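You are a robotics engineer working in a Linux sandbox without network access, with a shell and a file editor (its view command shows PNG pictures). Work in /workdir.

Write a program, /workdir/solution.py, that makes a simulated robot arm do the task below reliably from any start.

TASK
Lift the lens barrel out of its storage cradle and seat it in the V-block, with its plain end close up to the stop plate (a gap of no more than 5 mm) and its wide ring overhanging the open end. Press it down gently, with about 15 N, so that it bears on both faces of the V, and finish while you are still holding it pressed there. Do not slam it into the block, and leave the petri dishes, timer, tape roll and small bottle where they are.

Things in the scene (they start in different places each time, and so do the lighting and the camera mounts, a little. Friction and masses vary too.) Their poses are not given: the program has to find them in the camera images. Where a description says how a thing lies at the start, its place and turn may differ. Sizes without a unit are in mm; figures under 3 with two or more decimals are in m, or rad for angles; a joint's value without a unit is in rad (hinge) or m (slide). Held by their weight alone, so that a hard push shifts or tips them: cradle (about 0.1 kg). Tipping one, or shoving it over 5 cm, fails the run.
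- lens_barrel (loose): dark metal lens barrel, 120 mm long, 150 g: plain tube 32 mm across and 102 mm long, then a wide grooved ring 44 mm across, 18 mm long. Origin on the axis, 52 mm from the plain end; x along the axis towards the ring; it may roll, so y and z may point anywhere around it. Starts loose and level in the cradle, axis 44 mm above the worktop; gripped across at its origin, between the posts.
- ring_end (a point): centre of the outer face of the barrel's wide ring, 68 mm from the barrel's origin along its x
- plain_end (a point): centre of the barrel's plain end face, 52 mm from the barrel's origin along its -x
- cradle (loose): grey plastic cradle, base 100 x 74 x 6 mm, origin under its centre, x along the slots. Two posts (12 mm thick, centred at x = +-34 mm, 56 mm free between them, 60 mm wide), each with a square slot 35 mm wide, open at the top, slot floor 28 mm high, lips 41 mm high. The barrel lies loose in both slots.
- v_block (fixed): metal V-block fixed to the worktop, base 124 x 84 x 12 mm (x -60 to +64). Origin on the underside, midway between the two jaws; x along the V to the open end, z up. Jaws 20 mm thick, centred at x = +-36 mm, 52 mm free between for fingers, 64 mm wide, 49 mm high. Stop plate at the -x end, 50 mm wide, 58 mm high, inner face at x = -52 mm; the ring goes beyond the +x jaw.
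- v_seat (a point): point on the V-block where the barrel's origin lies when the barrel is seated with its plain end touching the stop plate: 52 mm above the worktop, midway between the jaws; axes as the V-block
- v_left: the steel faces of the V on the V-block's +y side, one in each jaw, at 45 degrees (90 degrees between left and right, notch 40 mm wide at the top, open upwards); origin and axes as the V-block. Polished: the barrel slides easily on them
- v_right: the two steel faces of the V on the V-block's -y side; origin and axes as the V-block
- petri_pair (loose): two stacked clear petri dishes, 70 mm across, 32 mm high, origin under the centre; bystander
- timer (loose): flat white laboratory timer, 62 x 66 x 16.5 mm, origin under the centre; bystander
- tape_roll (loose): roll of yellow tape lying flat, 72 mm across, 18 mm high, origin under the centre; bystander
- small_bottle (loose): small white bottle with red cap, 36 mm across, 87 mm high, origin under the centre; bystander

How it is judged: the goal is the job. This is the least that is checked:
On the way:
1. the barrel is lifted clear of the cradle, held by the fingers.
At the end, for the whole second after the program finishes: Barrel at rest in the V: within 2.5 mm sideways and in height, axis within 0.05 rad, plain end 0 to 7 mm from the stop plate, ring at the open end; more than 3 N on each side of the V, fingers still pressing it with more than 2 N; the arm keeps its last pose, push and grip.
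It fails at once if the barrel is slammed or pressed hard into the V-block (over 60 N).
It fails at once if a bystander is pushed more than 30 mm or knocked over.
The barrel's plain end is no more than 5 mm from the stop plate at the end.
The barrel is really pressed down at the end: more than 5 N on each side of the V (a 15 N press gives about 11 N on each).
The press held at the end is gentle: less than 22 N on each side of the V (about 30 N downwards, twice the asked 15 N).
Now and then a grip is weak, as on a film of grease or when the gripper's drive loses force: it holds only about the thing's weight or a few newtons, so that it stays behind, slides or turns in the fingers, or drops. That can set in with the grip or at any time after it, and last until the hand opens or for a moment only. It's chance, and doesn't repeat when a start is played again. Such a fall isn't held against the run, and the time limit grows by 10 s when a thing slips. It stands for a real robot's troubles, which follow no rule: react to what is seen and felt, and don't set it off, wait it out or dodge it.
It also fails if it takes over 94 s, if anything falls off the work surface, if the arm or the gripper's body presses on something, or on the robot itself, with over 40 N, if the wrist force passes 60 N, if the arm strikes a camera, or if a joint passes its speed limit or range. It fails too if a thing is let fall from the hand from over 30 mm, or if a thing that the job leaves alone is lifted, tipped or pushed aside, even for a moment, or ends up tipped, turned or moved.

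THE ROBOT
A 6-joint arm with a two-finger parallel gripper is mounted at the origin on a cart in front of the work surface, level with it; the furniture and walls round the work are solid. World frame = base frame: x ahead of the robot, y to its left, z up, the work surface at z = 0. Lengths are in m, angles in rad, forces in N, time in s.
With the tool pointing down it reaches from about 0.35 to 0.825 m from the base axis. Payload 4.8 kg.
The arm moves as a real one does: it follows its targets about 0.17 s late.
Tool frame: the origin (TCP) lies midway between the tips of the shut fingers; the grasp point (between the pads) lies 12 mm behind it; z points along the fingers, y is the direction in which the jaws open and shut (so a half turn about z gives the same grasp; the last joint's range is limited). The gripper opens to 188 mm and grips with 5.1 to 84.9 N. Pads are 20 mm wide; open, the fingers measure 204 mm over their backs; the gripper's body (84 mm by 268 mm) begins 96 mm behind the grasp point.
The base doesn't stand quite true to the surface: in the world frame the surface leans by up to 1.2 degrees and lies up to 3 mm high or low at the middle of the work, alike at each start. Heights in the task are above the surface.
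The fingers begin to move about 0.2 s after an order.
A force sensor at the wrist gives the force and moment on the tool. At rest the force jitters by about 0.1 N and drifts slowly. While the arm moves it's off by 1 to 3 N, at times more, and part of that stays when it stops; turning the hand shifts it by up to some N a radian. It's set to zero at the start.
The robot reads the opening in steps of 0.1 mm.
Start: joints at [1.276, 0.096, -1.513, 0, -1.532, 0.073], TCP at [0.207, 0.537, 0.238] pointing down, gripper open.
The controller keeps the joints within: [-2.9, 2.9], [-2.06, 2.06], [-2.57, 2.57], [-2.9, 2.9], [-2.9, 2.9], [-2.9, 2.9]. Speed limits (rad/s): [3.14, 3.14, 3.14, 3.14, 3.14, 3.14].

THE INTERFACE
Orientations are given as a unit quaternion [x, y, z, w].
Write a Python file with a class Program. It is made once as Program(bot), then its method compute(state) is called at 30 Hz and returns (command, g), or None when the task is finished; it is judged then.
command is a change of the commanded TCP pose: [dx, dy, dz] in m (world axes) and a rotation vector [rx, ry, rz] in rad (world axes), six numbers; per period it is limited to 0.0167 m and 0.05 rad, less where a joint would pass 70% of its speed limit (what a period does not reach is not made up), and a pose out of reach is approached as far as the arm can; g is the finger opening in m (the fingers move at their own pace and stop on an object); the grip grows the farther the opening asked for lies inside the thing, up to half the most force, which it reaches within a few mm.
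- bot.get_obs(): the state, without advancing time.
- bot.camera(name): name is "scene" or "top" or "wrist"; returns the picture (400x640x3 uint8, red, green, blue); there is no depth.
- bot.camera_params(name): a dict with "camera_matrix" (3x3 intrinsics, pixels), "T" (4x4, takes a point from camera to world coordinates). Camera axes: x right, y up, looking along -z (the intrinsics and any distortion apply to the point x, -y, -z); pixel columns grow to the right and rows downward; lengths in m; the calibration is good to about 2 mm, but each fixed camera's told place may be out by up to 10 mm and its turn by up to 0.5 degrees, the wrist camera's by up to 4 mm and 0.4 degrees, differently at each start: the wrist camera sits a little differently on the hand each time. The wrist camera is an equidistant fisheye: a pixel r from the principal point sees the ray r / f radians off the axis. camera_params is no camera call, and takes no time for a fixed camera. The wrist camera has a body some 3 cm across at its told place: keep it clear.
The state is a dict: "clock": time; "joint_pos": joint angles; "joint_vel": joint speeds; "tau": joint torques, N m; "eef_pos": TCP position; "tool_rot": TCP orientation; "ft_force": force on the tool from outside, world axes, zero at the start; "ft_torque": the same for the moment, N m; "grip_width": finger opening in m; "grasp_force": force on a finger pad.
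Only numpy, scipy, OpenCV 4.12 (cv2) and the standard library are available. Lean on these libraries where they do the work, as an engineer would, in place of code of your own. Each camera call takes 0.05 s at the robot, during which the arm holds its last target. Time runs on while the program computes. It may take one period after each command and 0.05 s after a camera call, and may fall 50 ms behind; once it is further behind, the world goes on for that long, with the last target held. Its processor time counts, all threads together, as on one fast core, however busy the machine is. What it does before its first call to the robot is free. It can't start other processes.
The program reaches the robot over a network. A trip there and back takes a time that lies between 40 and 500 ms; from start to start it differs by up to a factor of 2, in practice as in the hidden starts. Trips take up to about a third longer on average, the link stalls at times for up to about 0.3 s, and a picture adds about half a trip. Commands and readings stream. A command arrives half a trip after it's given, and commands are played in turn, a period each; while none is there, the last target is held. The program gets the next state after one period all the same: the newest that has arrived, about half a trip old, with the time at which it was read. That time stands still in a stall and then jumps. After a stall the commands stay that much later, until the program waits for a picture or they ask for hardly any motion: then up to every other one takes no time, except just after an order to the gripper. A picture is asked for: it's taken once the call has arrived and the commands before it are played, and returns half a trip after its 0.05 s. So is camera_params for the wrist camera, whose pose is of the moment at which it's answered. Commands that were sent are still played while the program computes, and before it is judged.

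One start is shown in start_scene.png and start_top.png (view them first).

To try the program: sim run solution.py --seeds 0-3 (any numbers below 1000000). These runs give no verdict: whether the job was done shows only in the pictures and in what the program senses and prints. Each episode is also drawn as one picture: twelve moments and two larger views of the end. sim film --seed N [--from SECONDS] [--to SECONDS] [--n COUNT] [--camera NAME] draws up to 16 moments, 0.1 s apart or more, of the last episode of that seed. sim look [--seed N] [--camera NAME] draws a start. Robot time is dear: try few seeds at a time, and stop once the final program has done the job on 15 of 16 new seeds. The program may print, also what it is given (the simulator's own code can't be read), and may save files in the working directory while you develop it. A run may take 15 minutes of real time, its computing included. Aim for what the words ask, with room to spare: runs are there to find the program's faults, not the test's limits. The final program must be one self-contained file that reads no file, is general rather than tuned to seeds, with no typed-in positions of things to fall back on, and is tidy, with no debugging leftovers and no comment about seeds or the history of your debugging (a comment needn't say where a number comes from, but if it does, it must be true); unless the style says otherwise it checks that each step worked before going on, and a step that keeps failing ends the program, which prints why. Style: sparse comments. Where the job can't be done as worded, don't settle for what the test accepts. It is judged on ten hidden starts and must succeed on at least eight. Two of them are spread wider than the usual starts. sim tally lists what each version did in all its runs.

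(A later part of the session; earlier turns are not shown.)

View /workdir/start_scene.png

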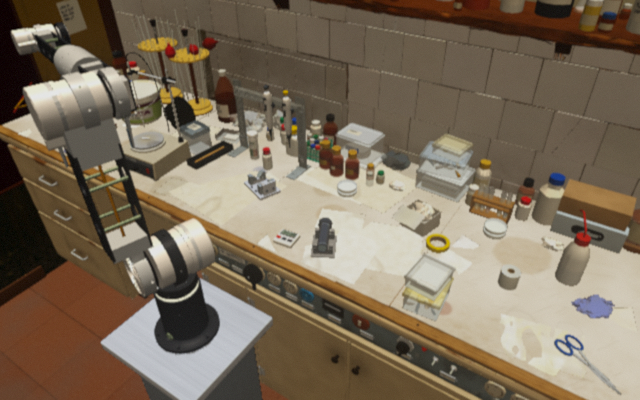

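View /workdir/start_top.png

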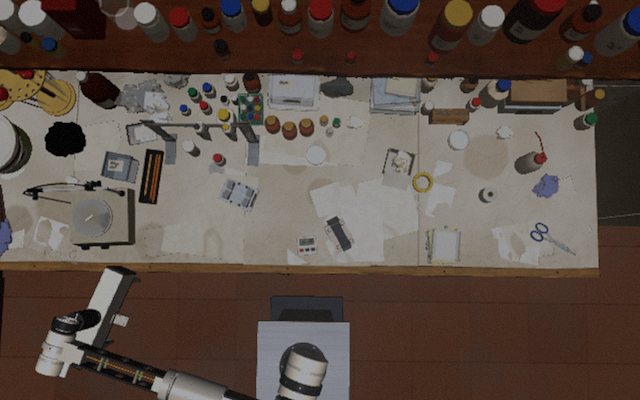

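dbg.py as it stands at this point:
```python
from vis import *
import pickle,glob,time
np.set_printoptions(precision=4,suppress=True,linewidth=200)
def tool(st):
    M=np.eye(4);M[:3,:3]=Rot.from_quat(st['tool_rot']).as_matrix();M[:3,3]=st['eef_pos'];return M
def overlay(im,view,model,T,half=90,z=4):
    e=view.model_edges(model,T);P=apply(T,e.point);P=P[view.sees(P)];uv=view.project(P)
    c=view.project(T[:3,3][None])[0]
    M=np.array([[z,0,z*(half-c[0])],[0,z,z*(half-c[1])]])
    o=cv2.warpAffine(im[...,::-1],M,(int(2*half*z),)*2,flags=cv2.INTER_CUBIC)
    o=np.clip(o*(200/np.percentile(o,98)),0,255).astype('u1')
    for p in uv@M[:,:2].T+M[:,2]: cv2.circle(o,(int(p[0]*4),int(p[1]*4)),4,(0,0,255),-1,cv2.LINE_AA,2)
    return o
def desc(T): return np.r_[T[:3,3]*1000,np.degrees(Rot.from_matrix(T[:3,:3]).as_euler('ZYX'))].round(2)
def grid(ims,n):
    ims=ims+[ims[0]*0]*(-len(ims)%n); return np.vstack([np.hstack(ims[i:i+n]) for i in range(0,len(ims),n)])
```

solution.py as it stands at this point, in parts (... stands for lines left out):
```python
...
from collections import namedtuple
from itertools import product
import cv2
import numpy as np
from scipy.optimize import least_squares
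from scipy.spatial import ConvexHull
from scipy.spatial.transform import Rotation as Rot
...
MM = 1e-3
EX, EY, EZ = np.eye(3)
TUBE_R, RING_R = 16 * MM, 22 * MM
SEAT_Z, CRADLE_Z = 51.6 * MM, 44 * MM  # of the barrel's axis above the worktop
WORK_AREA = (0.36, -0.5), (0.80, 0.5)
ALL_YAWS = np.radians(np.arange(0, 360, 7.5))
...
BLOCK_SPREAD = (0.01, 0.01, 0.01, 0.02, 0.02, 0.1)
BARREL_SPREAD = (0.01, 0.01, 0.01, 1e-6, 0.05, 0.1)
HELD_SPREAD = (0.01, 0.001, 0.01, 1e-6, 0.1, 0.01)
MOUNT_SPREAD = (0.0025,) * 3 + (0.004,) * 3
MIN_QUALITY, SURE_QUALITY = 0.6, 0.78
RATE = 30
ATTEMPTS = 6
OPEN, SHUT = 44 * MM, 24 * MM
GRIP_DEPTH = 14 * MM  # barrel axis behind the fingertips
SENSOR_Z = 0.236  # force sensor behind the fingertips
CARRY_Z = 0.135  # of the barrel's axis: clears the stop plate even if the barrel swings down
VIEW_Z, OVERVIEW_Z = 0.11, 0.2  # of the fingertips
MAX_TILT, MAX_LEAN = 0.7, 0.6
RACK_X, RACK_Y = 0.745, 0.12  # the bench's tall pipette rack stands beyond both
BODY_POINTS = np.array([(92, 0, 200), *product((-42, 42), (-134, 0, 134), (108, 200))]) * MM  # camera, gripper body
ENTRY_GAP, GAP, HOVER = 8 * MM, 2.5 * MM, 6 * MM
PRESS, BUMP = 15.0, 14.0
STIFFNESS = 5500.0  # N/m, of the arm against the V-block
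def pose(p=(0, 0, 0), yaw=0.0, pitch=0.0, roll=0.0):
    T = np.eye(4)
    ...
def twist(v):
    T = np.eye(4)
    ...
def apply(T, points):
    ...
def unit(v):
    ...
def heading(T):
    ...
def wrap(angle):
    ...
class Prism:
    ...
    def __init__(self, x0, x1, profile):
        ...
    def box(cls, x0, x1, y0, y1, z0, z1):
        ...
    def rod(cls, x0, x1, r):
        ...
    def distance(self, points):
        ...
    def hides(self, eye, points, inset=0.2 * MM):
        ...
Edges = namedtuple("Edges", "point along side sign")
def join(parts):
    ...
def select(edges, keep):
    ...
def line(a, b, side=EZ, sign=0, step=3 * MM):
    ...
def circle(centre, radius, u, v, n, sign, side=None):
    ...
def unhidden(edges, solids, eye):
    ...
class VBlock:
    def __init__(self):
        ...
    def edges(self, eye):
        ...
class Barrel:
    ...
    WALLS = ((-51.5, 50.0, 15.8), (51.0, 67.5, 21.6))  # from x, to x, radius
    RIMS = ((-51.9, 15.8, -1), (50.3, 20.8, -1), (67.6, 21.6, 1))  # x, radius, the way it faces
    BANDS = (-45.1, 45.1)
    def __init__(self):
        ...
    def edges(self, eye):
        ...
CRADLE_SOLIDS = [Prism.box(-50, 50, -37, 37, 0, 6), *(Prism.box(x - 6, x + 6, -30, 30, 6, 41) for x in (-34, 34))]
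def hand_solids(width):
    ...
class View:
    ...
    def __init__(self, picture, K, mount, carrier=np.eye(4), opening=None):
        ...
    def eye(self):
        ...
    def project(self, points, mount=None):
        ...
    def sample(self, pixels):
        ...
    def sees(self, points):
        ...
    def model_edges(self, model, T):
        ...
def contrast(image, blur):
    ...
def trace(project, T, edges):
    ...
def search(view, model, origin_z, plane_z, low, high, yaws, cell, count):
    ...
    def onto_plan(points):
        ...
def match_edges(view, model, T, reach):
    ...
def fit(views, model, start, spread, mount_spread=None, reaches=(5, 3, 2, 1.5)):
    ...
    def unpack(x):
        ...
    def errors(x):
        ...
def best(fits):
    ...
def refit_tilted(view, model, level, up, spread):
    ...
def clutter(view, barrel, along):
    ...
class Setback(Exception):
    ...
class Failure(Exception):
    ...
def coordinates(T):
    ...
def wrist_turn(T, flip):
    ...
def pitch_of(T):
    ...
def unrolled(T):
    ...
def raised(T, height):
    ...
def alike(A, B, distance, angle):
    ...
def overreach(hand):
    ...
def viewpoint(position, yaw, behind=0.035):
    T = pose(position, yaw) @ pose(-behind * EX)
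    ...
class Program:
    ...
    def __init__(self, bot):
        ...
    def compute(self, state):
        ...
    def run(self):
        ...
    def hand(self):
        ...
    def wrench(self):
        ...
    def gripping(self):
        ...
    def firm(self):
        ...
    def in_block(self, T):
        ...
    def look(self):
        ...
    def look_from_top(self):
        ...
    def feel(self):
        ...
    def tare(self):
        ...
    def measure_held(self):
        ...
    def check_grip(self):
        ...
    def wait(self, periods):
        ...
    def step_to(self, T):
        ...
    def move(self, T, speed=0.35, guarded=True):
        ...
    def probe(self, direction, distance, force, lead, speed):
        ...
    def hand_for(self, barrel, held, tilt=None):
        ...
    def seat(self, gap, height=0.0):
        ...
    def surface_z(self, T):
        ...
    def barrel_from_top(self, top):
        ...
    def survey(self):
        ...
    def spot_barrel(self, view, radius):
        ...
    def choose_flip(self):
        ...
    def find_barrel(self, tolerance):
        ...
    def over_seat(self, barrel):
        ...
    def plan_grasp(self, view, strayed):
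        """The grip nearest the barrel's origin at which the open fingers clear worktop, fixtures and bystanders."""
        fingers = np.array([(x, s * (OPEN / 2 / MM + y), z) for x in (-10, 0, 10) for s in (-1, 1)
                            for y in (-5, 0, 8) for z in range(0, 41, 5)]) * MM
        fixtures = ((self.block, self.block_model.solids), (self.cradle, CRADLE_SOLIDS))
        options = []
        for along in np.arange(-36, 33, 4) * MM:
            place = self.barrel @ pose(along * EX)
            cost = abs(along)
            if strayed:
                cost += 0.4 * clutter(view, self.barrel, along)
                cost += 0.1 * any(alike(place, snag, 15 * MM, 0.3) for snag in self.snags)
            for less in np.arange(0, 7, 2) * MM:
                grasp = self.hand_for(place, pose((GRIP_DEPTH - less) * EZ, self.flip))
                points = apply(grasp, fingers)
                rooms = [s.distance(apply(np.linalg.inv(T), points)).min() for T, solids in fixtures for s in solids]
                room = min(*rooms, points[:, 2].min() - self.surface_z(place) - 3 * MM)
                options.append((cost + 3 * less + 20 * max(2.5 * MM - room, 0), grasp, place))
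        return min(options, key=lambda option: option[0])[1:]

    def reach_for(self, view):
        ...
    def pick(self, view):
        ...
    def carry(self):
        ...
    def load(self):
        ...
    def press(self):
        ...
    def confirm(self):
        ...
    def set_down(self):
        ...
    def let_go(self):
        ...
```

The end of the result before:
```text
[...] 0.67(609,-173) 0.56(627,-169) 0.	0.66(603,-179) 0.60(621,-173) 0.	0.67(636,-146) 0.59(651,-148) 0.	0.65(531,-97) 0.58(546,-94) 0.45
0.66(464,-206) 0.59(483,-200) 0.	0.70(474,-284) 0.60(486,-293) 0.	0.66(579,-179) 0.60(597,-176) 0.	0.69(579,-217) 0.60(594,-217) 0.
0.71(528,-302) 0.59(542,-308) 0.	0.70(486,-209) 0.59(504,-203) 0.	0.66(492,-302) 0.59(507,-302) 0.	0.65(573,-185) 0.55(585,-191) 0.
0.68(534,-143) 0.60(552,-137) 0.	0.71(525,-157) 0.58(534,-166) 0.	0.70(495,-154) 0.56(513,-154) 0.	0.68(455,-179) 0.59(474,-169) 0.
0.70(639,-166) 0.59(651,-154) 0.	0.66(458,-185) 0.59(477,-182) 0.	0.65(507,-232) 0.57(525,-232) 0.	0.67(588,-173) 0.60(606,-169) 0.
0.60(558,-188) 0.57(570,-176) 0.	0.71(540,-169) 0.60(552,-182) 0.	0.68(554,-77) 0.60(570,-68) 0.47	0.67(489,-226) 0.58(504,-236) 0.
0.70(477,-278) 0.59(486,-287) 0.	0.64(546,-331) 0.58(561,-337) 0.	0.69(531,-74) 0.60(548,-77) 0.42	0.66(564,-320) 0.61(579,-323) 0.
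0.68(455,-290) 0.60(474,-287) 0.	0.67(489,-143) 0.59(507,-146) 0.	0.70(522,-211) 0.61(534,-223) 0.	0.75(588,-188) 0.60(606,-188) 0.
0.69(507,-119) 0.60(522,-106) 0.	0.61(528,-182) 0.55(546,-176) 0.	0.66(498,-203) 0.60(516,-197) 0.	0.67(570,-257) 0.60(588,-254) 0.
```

```bash
cd /workdir; sed -i 's/0.4 \* clutter/0.8 * clutter/' ctl.py; sh mk; cat dev.py inj_drop.py > devi.py; sim run devi.py --seeds 16 | cut -c1-160; sim run solution.py --seeds 1000-1007
```

```text
seed 16: ran (57.26 s, 3.98 s of it while the program computed)
  peaks (forces smoothed over 0.04 s; joint_speed as a share of its limit): {'wrist_N': 11.92, 'joint_speed': 0.49}
  printed:
        9.2 survey [559.6 172.5   6.5  83.4   0.1  -0.9] [0.86, 0.73, 0.84]
       12.4 spot 0.07 [ 617.9 -176.7   49.2   51.    -0.5    0. ] 0.97  
       12.4 find_barrel [ 617.9 -176.7   49.2   51.    -0.5    0. ] 
       12.4 grasp [ 618.  -176.6   35.2   51.    -0.5    0. ] [ 0.  0. 14. -0.  0. -0.] 
       16.9 held [ 0.2  0.  14.6  0.  -0.5  0. ] True grip 31.3 42.4 [0.94]
    INJECT [587.2  11.9 128.1  68.1   0.6   0. ]
       20.7 carry failed [] 
    Setback at 20.7 s: the barrel left the fingers.
       21.7 let_go  
       23.2 spot 0.07 None 0.37  
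       25.9 spot 0.25 [597.8  67.6  25.1  50.5  -4.3   0. ] 0.99  
       28.7 spot 0.07 [597.2  67.3  24.5  50.3  -3.7   0. ] 1.0  
       28.7 find_barrel [597.2  67.3  24.5  50.3  -3.7   0. ] 
       28.7 grasp [592.5  61.6  14.   50.3  -3.7   0. ] [ 8. -0. 10. -0.  0. -0.] 
       36.9 probe False [592.5  61.7  15.3  50.2  -3.7   0. ] 
       40.6 held [ 8.3 -0.  11.5  0.  -0.9  0. ] True grip 31.3 42.4 [0.97]
       43.4 held [ 8.4 -0.  11.6  0.  -0.8  0. ] True grip 31.3 42.4 [0.95]
       49.5 probe True [ 2.4 -0.2 52.4 -0.1 -0.   0.9] 
       53.2 press [8.7, 10.1, 13.7] 
       54.5 held [ 8.3 -0.  12.5  0.  -1.4  0. ] True grip 31.3 42.4 [0.91]
    Seated: gap 2.3 mm, pressing 13.8 N down and 0.5 N sideways.
       55.4 confirm F [ 0.38  0.55 13.8 ] cop 3 at [ 2.3 -0.2 53.  -0.1 -0.6  0.9] 
seed 16 drawn, picture: /workdir/pics/film_39_16.png
1 run
seed 1000: ran (34.76 s, 1.6 s of it while the program computed)
  peaks (forces smoothed over 0.04 s; joint_speed as a share of its limit): {'wrist_N': 11.96, 'joint_speed': 0.42}
  printed:
    Seated: gap 1.6 mm, pressing 13.9 N down and 0.2 N sideways.
seed 1001: ran (36.03 s, 1.57 s of it while the program computed)
  peaks (forces smoothed over 0.04 s; joint_speed as a share of its limit): {'wrist_N': 12.28, 'joint_speed': 0.44}
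  printed:
    Seated: gap 2.6 mm, pressing 14.0 N down and 0.6 N sideways.
seed 1002: ran (31.73 s, 1.57 s of it while the program computed)
  peaks (forces smoothed over 0.04 s; joint_speed as a share of its limit): {'wrist_N': 13.12, 'joint_speed': 0.45}
  printed:
    Seated: gap 2.9 mm, pressing 14.2 N down and 2.5 N sideways.
seed 1003: ran (33.47 s, 1.58 s of it while the program computed)
  peaks (forces smoothed over 0.04 s; joint_speed as a share of its limit): {'wrist_N': 13.5, 'joint_speed': 0.44}
  printed:
    Seated: gap 2.6 mm, pressing 15.1 N down and 1.2 N sideways.
seed 1004: ran (33.3 s, 1.55 s of it while the program computed)
  peaks (forces smoothed over 0.04 s; joint_speed as a share of its limit): {'wrist_N': 14.45, 'joint_speed': 0.45}
  printed:
    Seated: gap 2.5 mm, pressing 15.5 N down and 0.2 N sideways.
seed 1005: ran (29.99 s, 1.59 s of it while the program computed)
  peaks (forces smoothed over 0.04 s; joint_speed as a share of its limit): {'wrist_N': 13.48, 'joint_speed': 0.45}
  printed:
    Seated: gap 1.4 mm, pressing 15.1 N down and 0.6 N sideways.
seed 1006: ran (33.27 s, 1.62 s of it while the program computed)
  peaks (forces smoothed over 0.04 s; joint_speed as a share of its limit): {'wrist_N': 13.11, 'joint_speed': 0.45}
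  printed:
    Seated: gap 2.4 mm, pressing 14.3 N down and 0.9 N sideways.
seed 1007: ran (35.54 s, 1.57 s of it while the program computed)
  peaks (forces smoothed over 0.04 s; joint_speed as a share of its limit): {'wrist_N': 13.29, 'joint_speed': 0.44}
  printed:
    Seated: gap 1.4 mm, pressing 14.0 N down and 0.3 N sideways.
seed 1000 drawn, picture: /workdir/pics/film_47_1000.png
seed 1001 drawn, picture: /workdir/pics/film_47_1001.png
seed 1002 drawn, picture: /workdir/pics/film_47_1002.png
seed 1003 drawn, picture: /workdir/pics/film_47_1003.png
seed 1004 drawn, picture: /workdir/pics/film_47_1004.png
seed 1005 drawn, picture: /workdir/pics/film_47_1005.png
seed 1006 drawn, picture: /workdir/pics/film_47_1006.png
seed 1007 drawn, picture: /workdir/pics/film_47_1007.png
8 run
```

```bash
cd /workdir; sim run solution.py --seeds 1008-1015; python3 -c "
from dbg import *
ims=[]
for s in range(1000,1016):
    im=cv2.imread(sorted(glob.glob(f'pics/film_*_{s}.png'))[-1])
    ims.append(np.hstack([im[835:975,235:375].repeat(2,0).repeat(2,1)[:,30:250],cv2.resize(im[800:990,700:1060],(530,280))]))
cv2.imwrite('m.png',grid(ims[:8],2));cv2.imwrite('m2.png',grid(ims[8:],2))"
```

View /workdir/m.png

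View /workdir/m2.png

```text
seed 1008: ran (33.27 s, 1.59 s of it while the program computed)
  peaks (forces smoothed over 0.04 s; joint_speed as a share of its limit): {'wrist_N': 12.33, 'joint_speed': 0.43}
  printed:
    Seated: gap 2.4 mm, pressing 13.6 N down and 2.3 N sideways.
seed 1009: ran (33.82 s, 1.57 s of it while the program computed)
  peaks (forces smoothed over 0.04 s; joint_speed as a share of its limit): {'wrist_N': 12.63, 'joint_speed': 0.43}
  printed:
    Seated: gap 2.2 mm, pressing 13.8 N down and 2.4 N sideways.
seed 1010: ran (31.91 s, 1.58 s of it while the program computed)
  peaks (forces smoothed over 0.04 s; joint_speed as a share of its limit): {'wrist_N': 13.78, 'joint_speed': 0.45}
  printed:
    Seated: gap 2.8 mm, pressing 15.6 N down and 1.9 N sideways.
seed 1011: ran (52.85 s, 1.88 s of it while the program computed)
  peaks (forces smoothed over 0.04 s; joint_speed as a share of its limit): {'wrist_N': 13.67, 'joint_speed': 0.57}
  printed:
    Setback at 30.1 s: the fingers slid down the barrel.
    Seated: gap 2.3 mm, pressing 15.5 N down and 0.1 N sideways.
seed 1012: ran (34.89 s, 1.54 s of it while the program computed)
  peaks (forces smoothed over 0.04 s; joint_speed as a share of its limit): {'wrist_N': 14.14, 'joint_speed': 0.45}
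  printed:
    Seated: gap 2.5 mm, pressing 15.6 N down and 1.2 N sideways.
seed 1013: ran (40.01 s, 1.55 s of it while the program computed)
  peaks (forces smoothed over 0.04 s; joint_speed as a share of its limit): {'wrist_N': 21.93, 'joint_speed': 0.43}
  printed:
    Seated: gap 2.3 mm, pressing 15.4 N down and 3.3 N sideways.
seed 1014: ran (30.92 s, 1.55 s of it while the program computed)
  peaks (forces smoothed over 0.04 s; joint_speed as a share of its limit): {'wrist_N': 12.68, 'joint_speed': 0.42}
  printed:
    Seated: gap 2.3 mm, pressing 13.9 N down and 0.1 N sideways.
seed 1015: ran (34.9 s, 1.62 s of it while the program computed)
  peaks (forces smoothed over 0.04 s; joint_speed as a share of its limit): {'wrist_N': 13.59, 'joint_speed': 0.43}
  printed:
    Seated: gap 2.2 mm, pressing 15.6 N down and 0.3 N sideways.
seed 1008 drawn, picture: /workdir/pics/film_55_1008.png
seed 1009 drawn, picture: /workdir/pics/film_55_1009.png
seed 1010 drawn, picture: /workdir/pics/film_55_1010.png
seed 1011 drawn, picture: /workdir/pics/film_55_1011.png
seed 1012 drawn, picture: /workdir/pics/film_55_1012.png
seed 1013 drawn, picture: /workdir/pics/film_55_1013.png
seed 1014 drawn, picture: /workdir/pics/film_55_1014.png
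seed 1015 drawn, picture: /workdir/pics/film_55_1015.png
8 run
```

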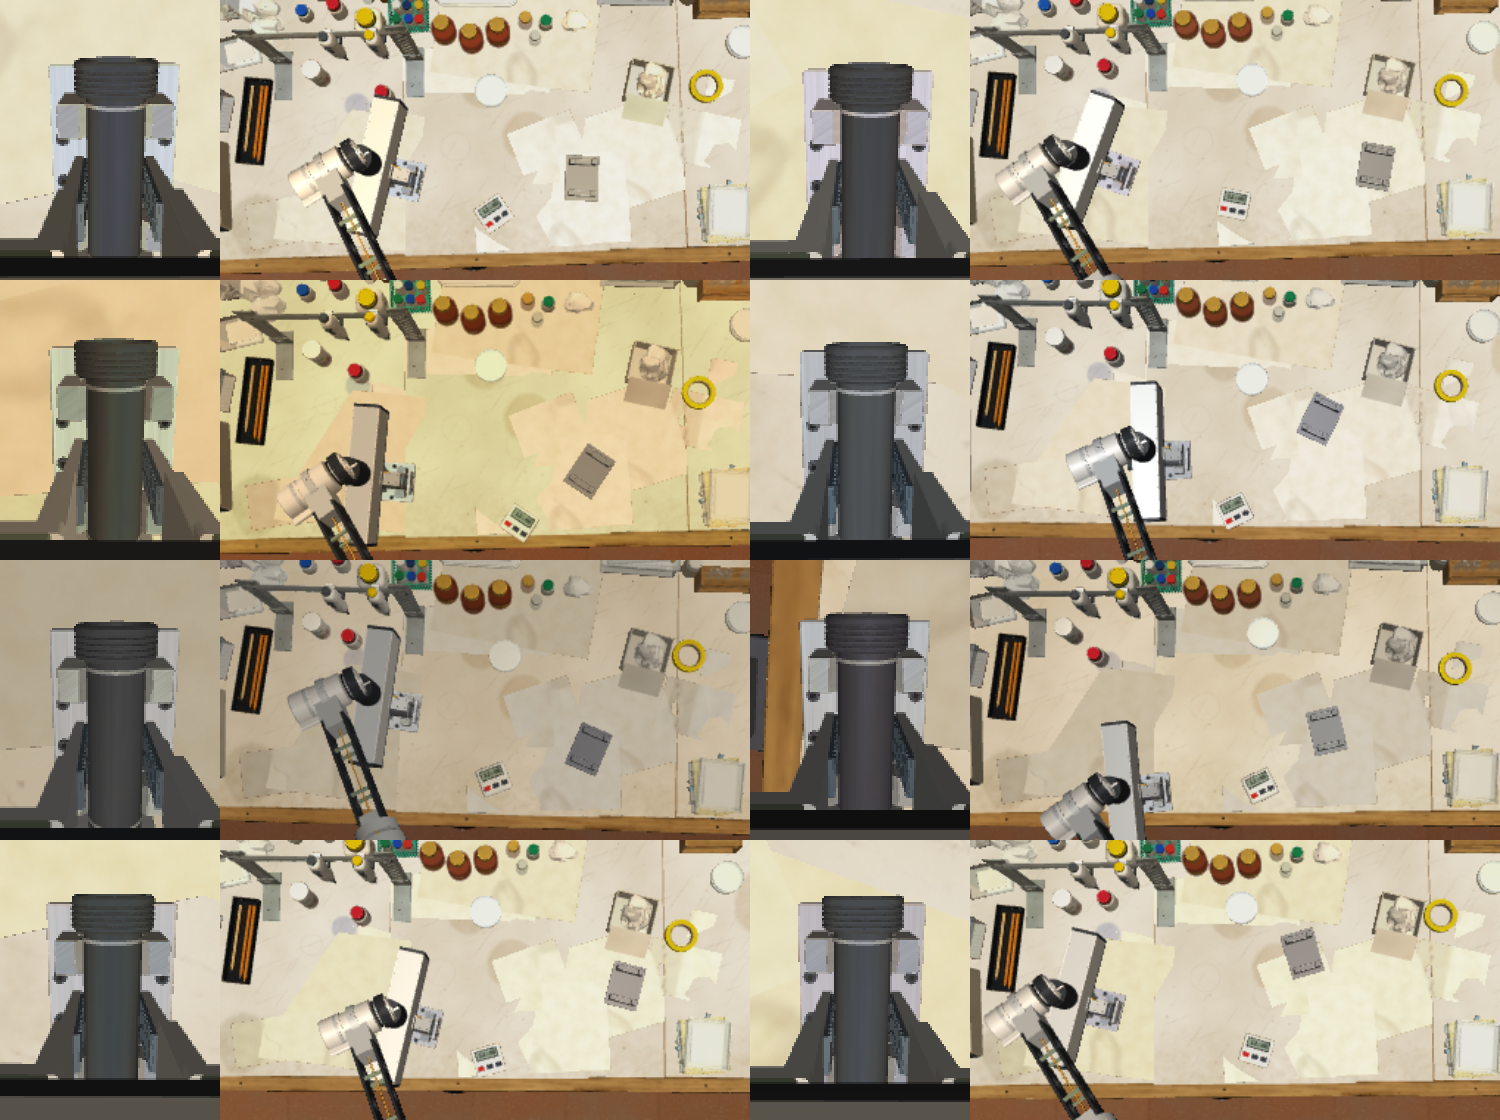

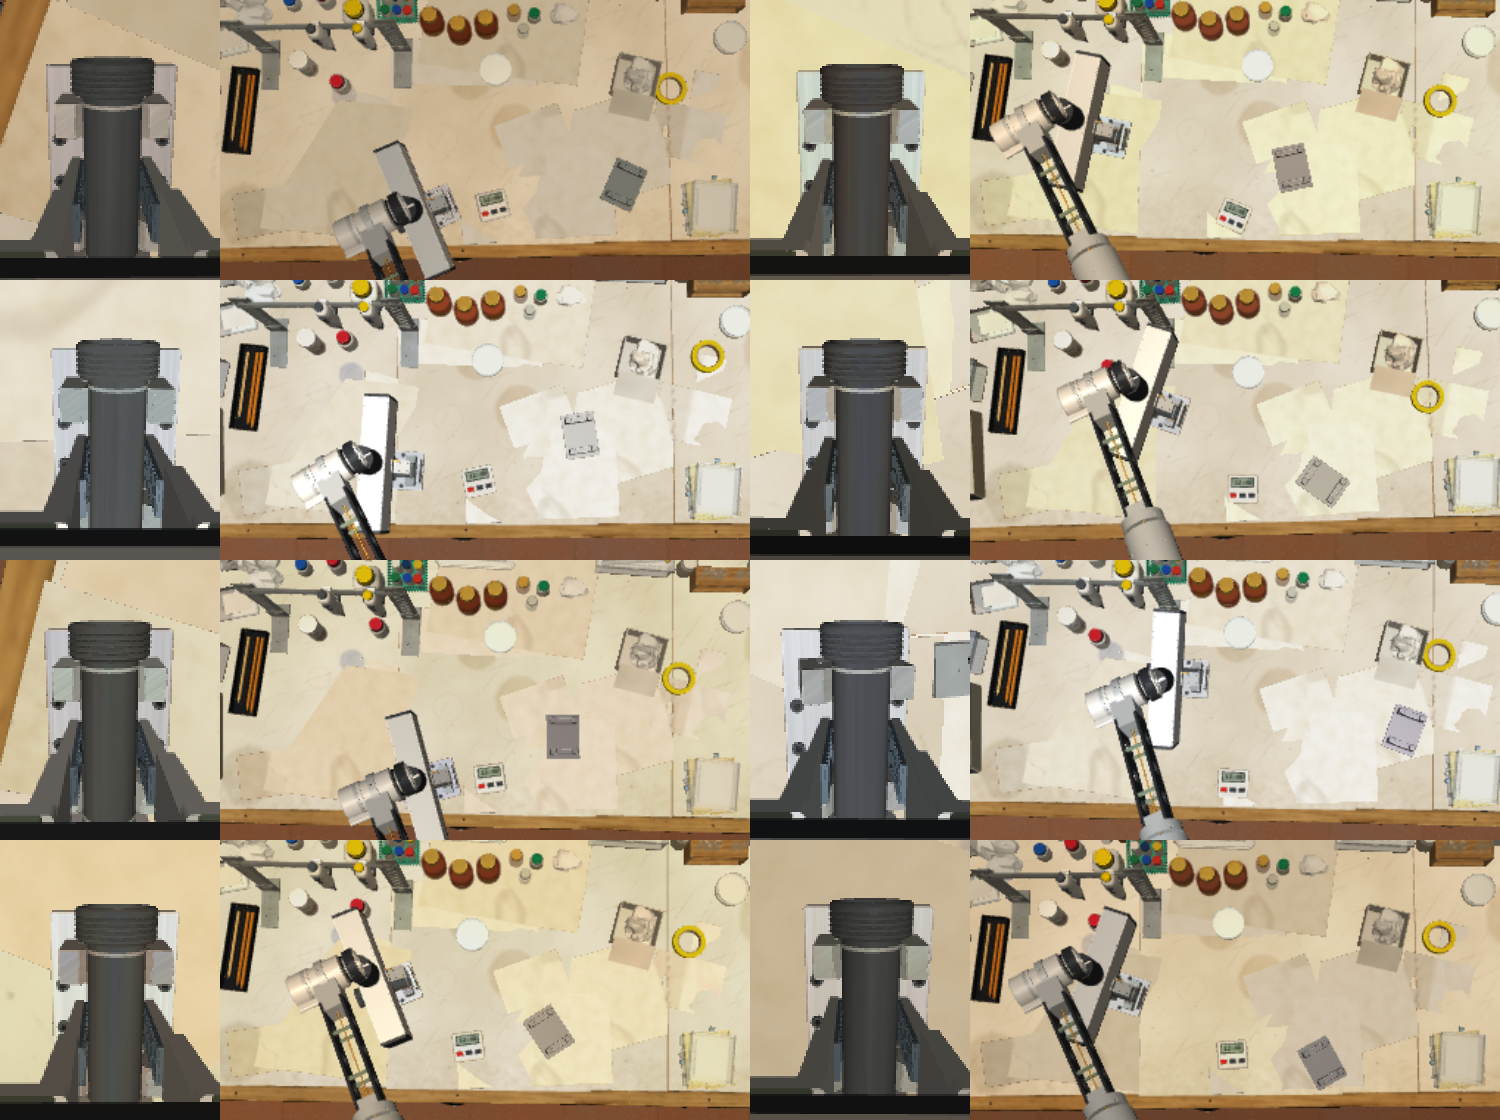

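```bash
cd /workdir; sim tally | tail -30; mkdir -p devfiles; mv d old tops m.png m2.png mk t?.py v1.py e1.py exp.py probe*.py dev.py devi.py inj_*.py harness.py dbg.py pl.py plot.py vis.py ctl.py devfiles/; rm -rf __pycache__; ls; grep -n -i -e seed -e 'open(' -e pickle -e debug solution.py; wc -l solution.py; python3 - <<'E'
import re,ast
s=open('solution.py').read();t=ast.parse(s)
names={n.name for n in ast.walk(t) if isinstance(n,(ast.FunctionDef,ast.ClassDef))}|{n.id for n in ast.walk(t) if isinstance(n,ast.Name) and n.id.isupper()}
print('used once:',[n for n in names if len(re.findall(r'\b'+n+r'\b',s))<2])
E
```

```text
versions 1-2: 3 runs
version 3, e1.py: 2 runs, on seeds 1-2; peak wrist force 31 N, highest fall 0 mm, largest shift of a thing to be left alone 0 mm
version 4, dev.py: 4 runs, on seeds 3-6; peak wrist force 13 N, highest fall 0 mm, largest shift of a thing to be left alone 0 mm
version 5, dev.py: 8 runs, on seeds 5-12; peak wrist force 16 N, highest fall 0 mm, largest shift of a thing to be left alone 0 mm
version 6, devi.py: 3 runs, on seeds 9-11; peak wrist force 4 N, highest fall 20 mm, largest shift of a thing to be left alone 40 mm
version 7, devi.py: 4 runs, on seeds 9-12; peak wrist force 13 N, highest fall 20 mm, largest shift of a thing to be left alone 0 mm
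version 8, devi.py: 4 runs, on seeds 9-12; peak wrist force 62 N, highest fall 666 mm, largest shift of a thing to be left alone 2 mm
version 9, dev.py: 2 runs, on seeds 13,28; peak wrist force 42 N, highest fall 0 mm, largest shift of a thing to be left alone 0 mm
version 10, dev.py: 2 runs, on seeds 23,28; peak wrist force 17 N, highest fall 0 mm, largest shift of a thing to be left alone 0 mm
version 11, devi.py: 2 runs, on seeds 10,28; peak wrist force 14 N, highest fall 0 mm, largest shift of a thing to be left alone 0 mm
version 12, devi.py: 4 runs, on seeds 14-17; peak wrist force 14 N, highest fall 84 mm, largest shift of a thing to be left alone 3 mm
version 13, devi.py: 1 runs, on seeds 16; peak wrist force 12 N, highest fall 83 mm, largest shift of a thing to be left alone 0 mm
version 14, solution.py as it stands: 16 runs, on seeds 1000-1015; peak wrist force 22 N, highest fall 0 mm, largest shift of a thing to be left alone 0 mm
devfiles
pics
solution.py
start_scene.png
start_top.png
802 solution.py
used once: ['Program', 'compute']
```

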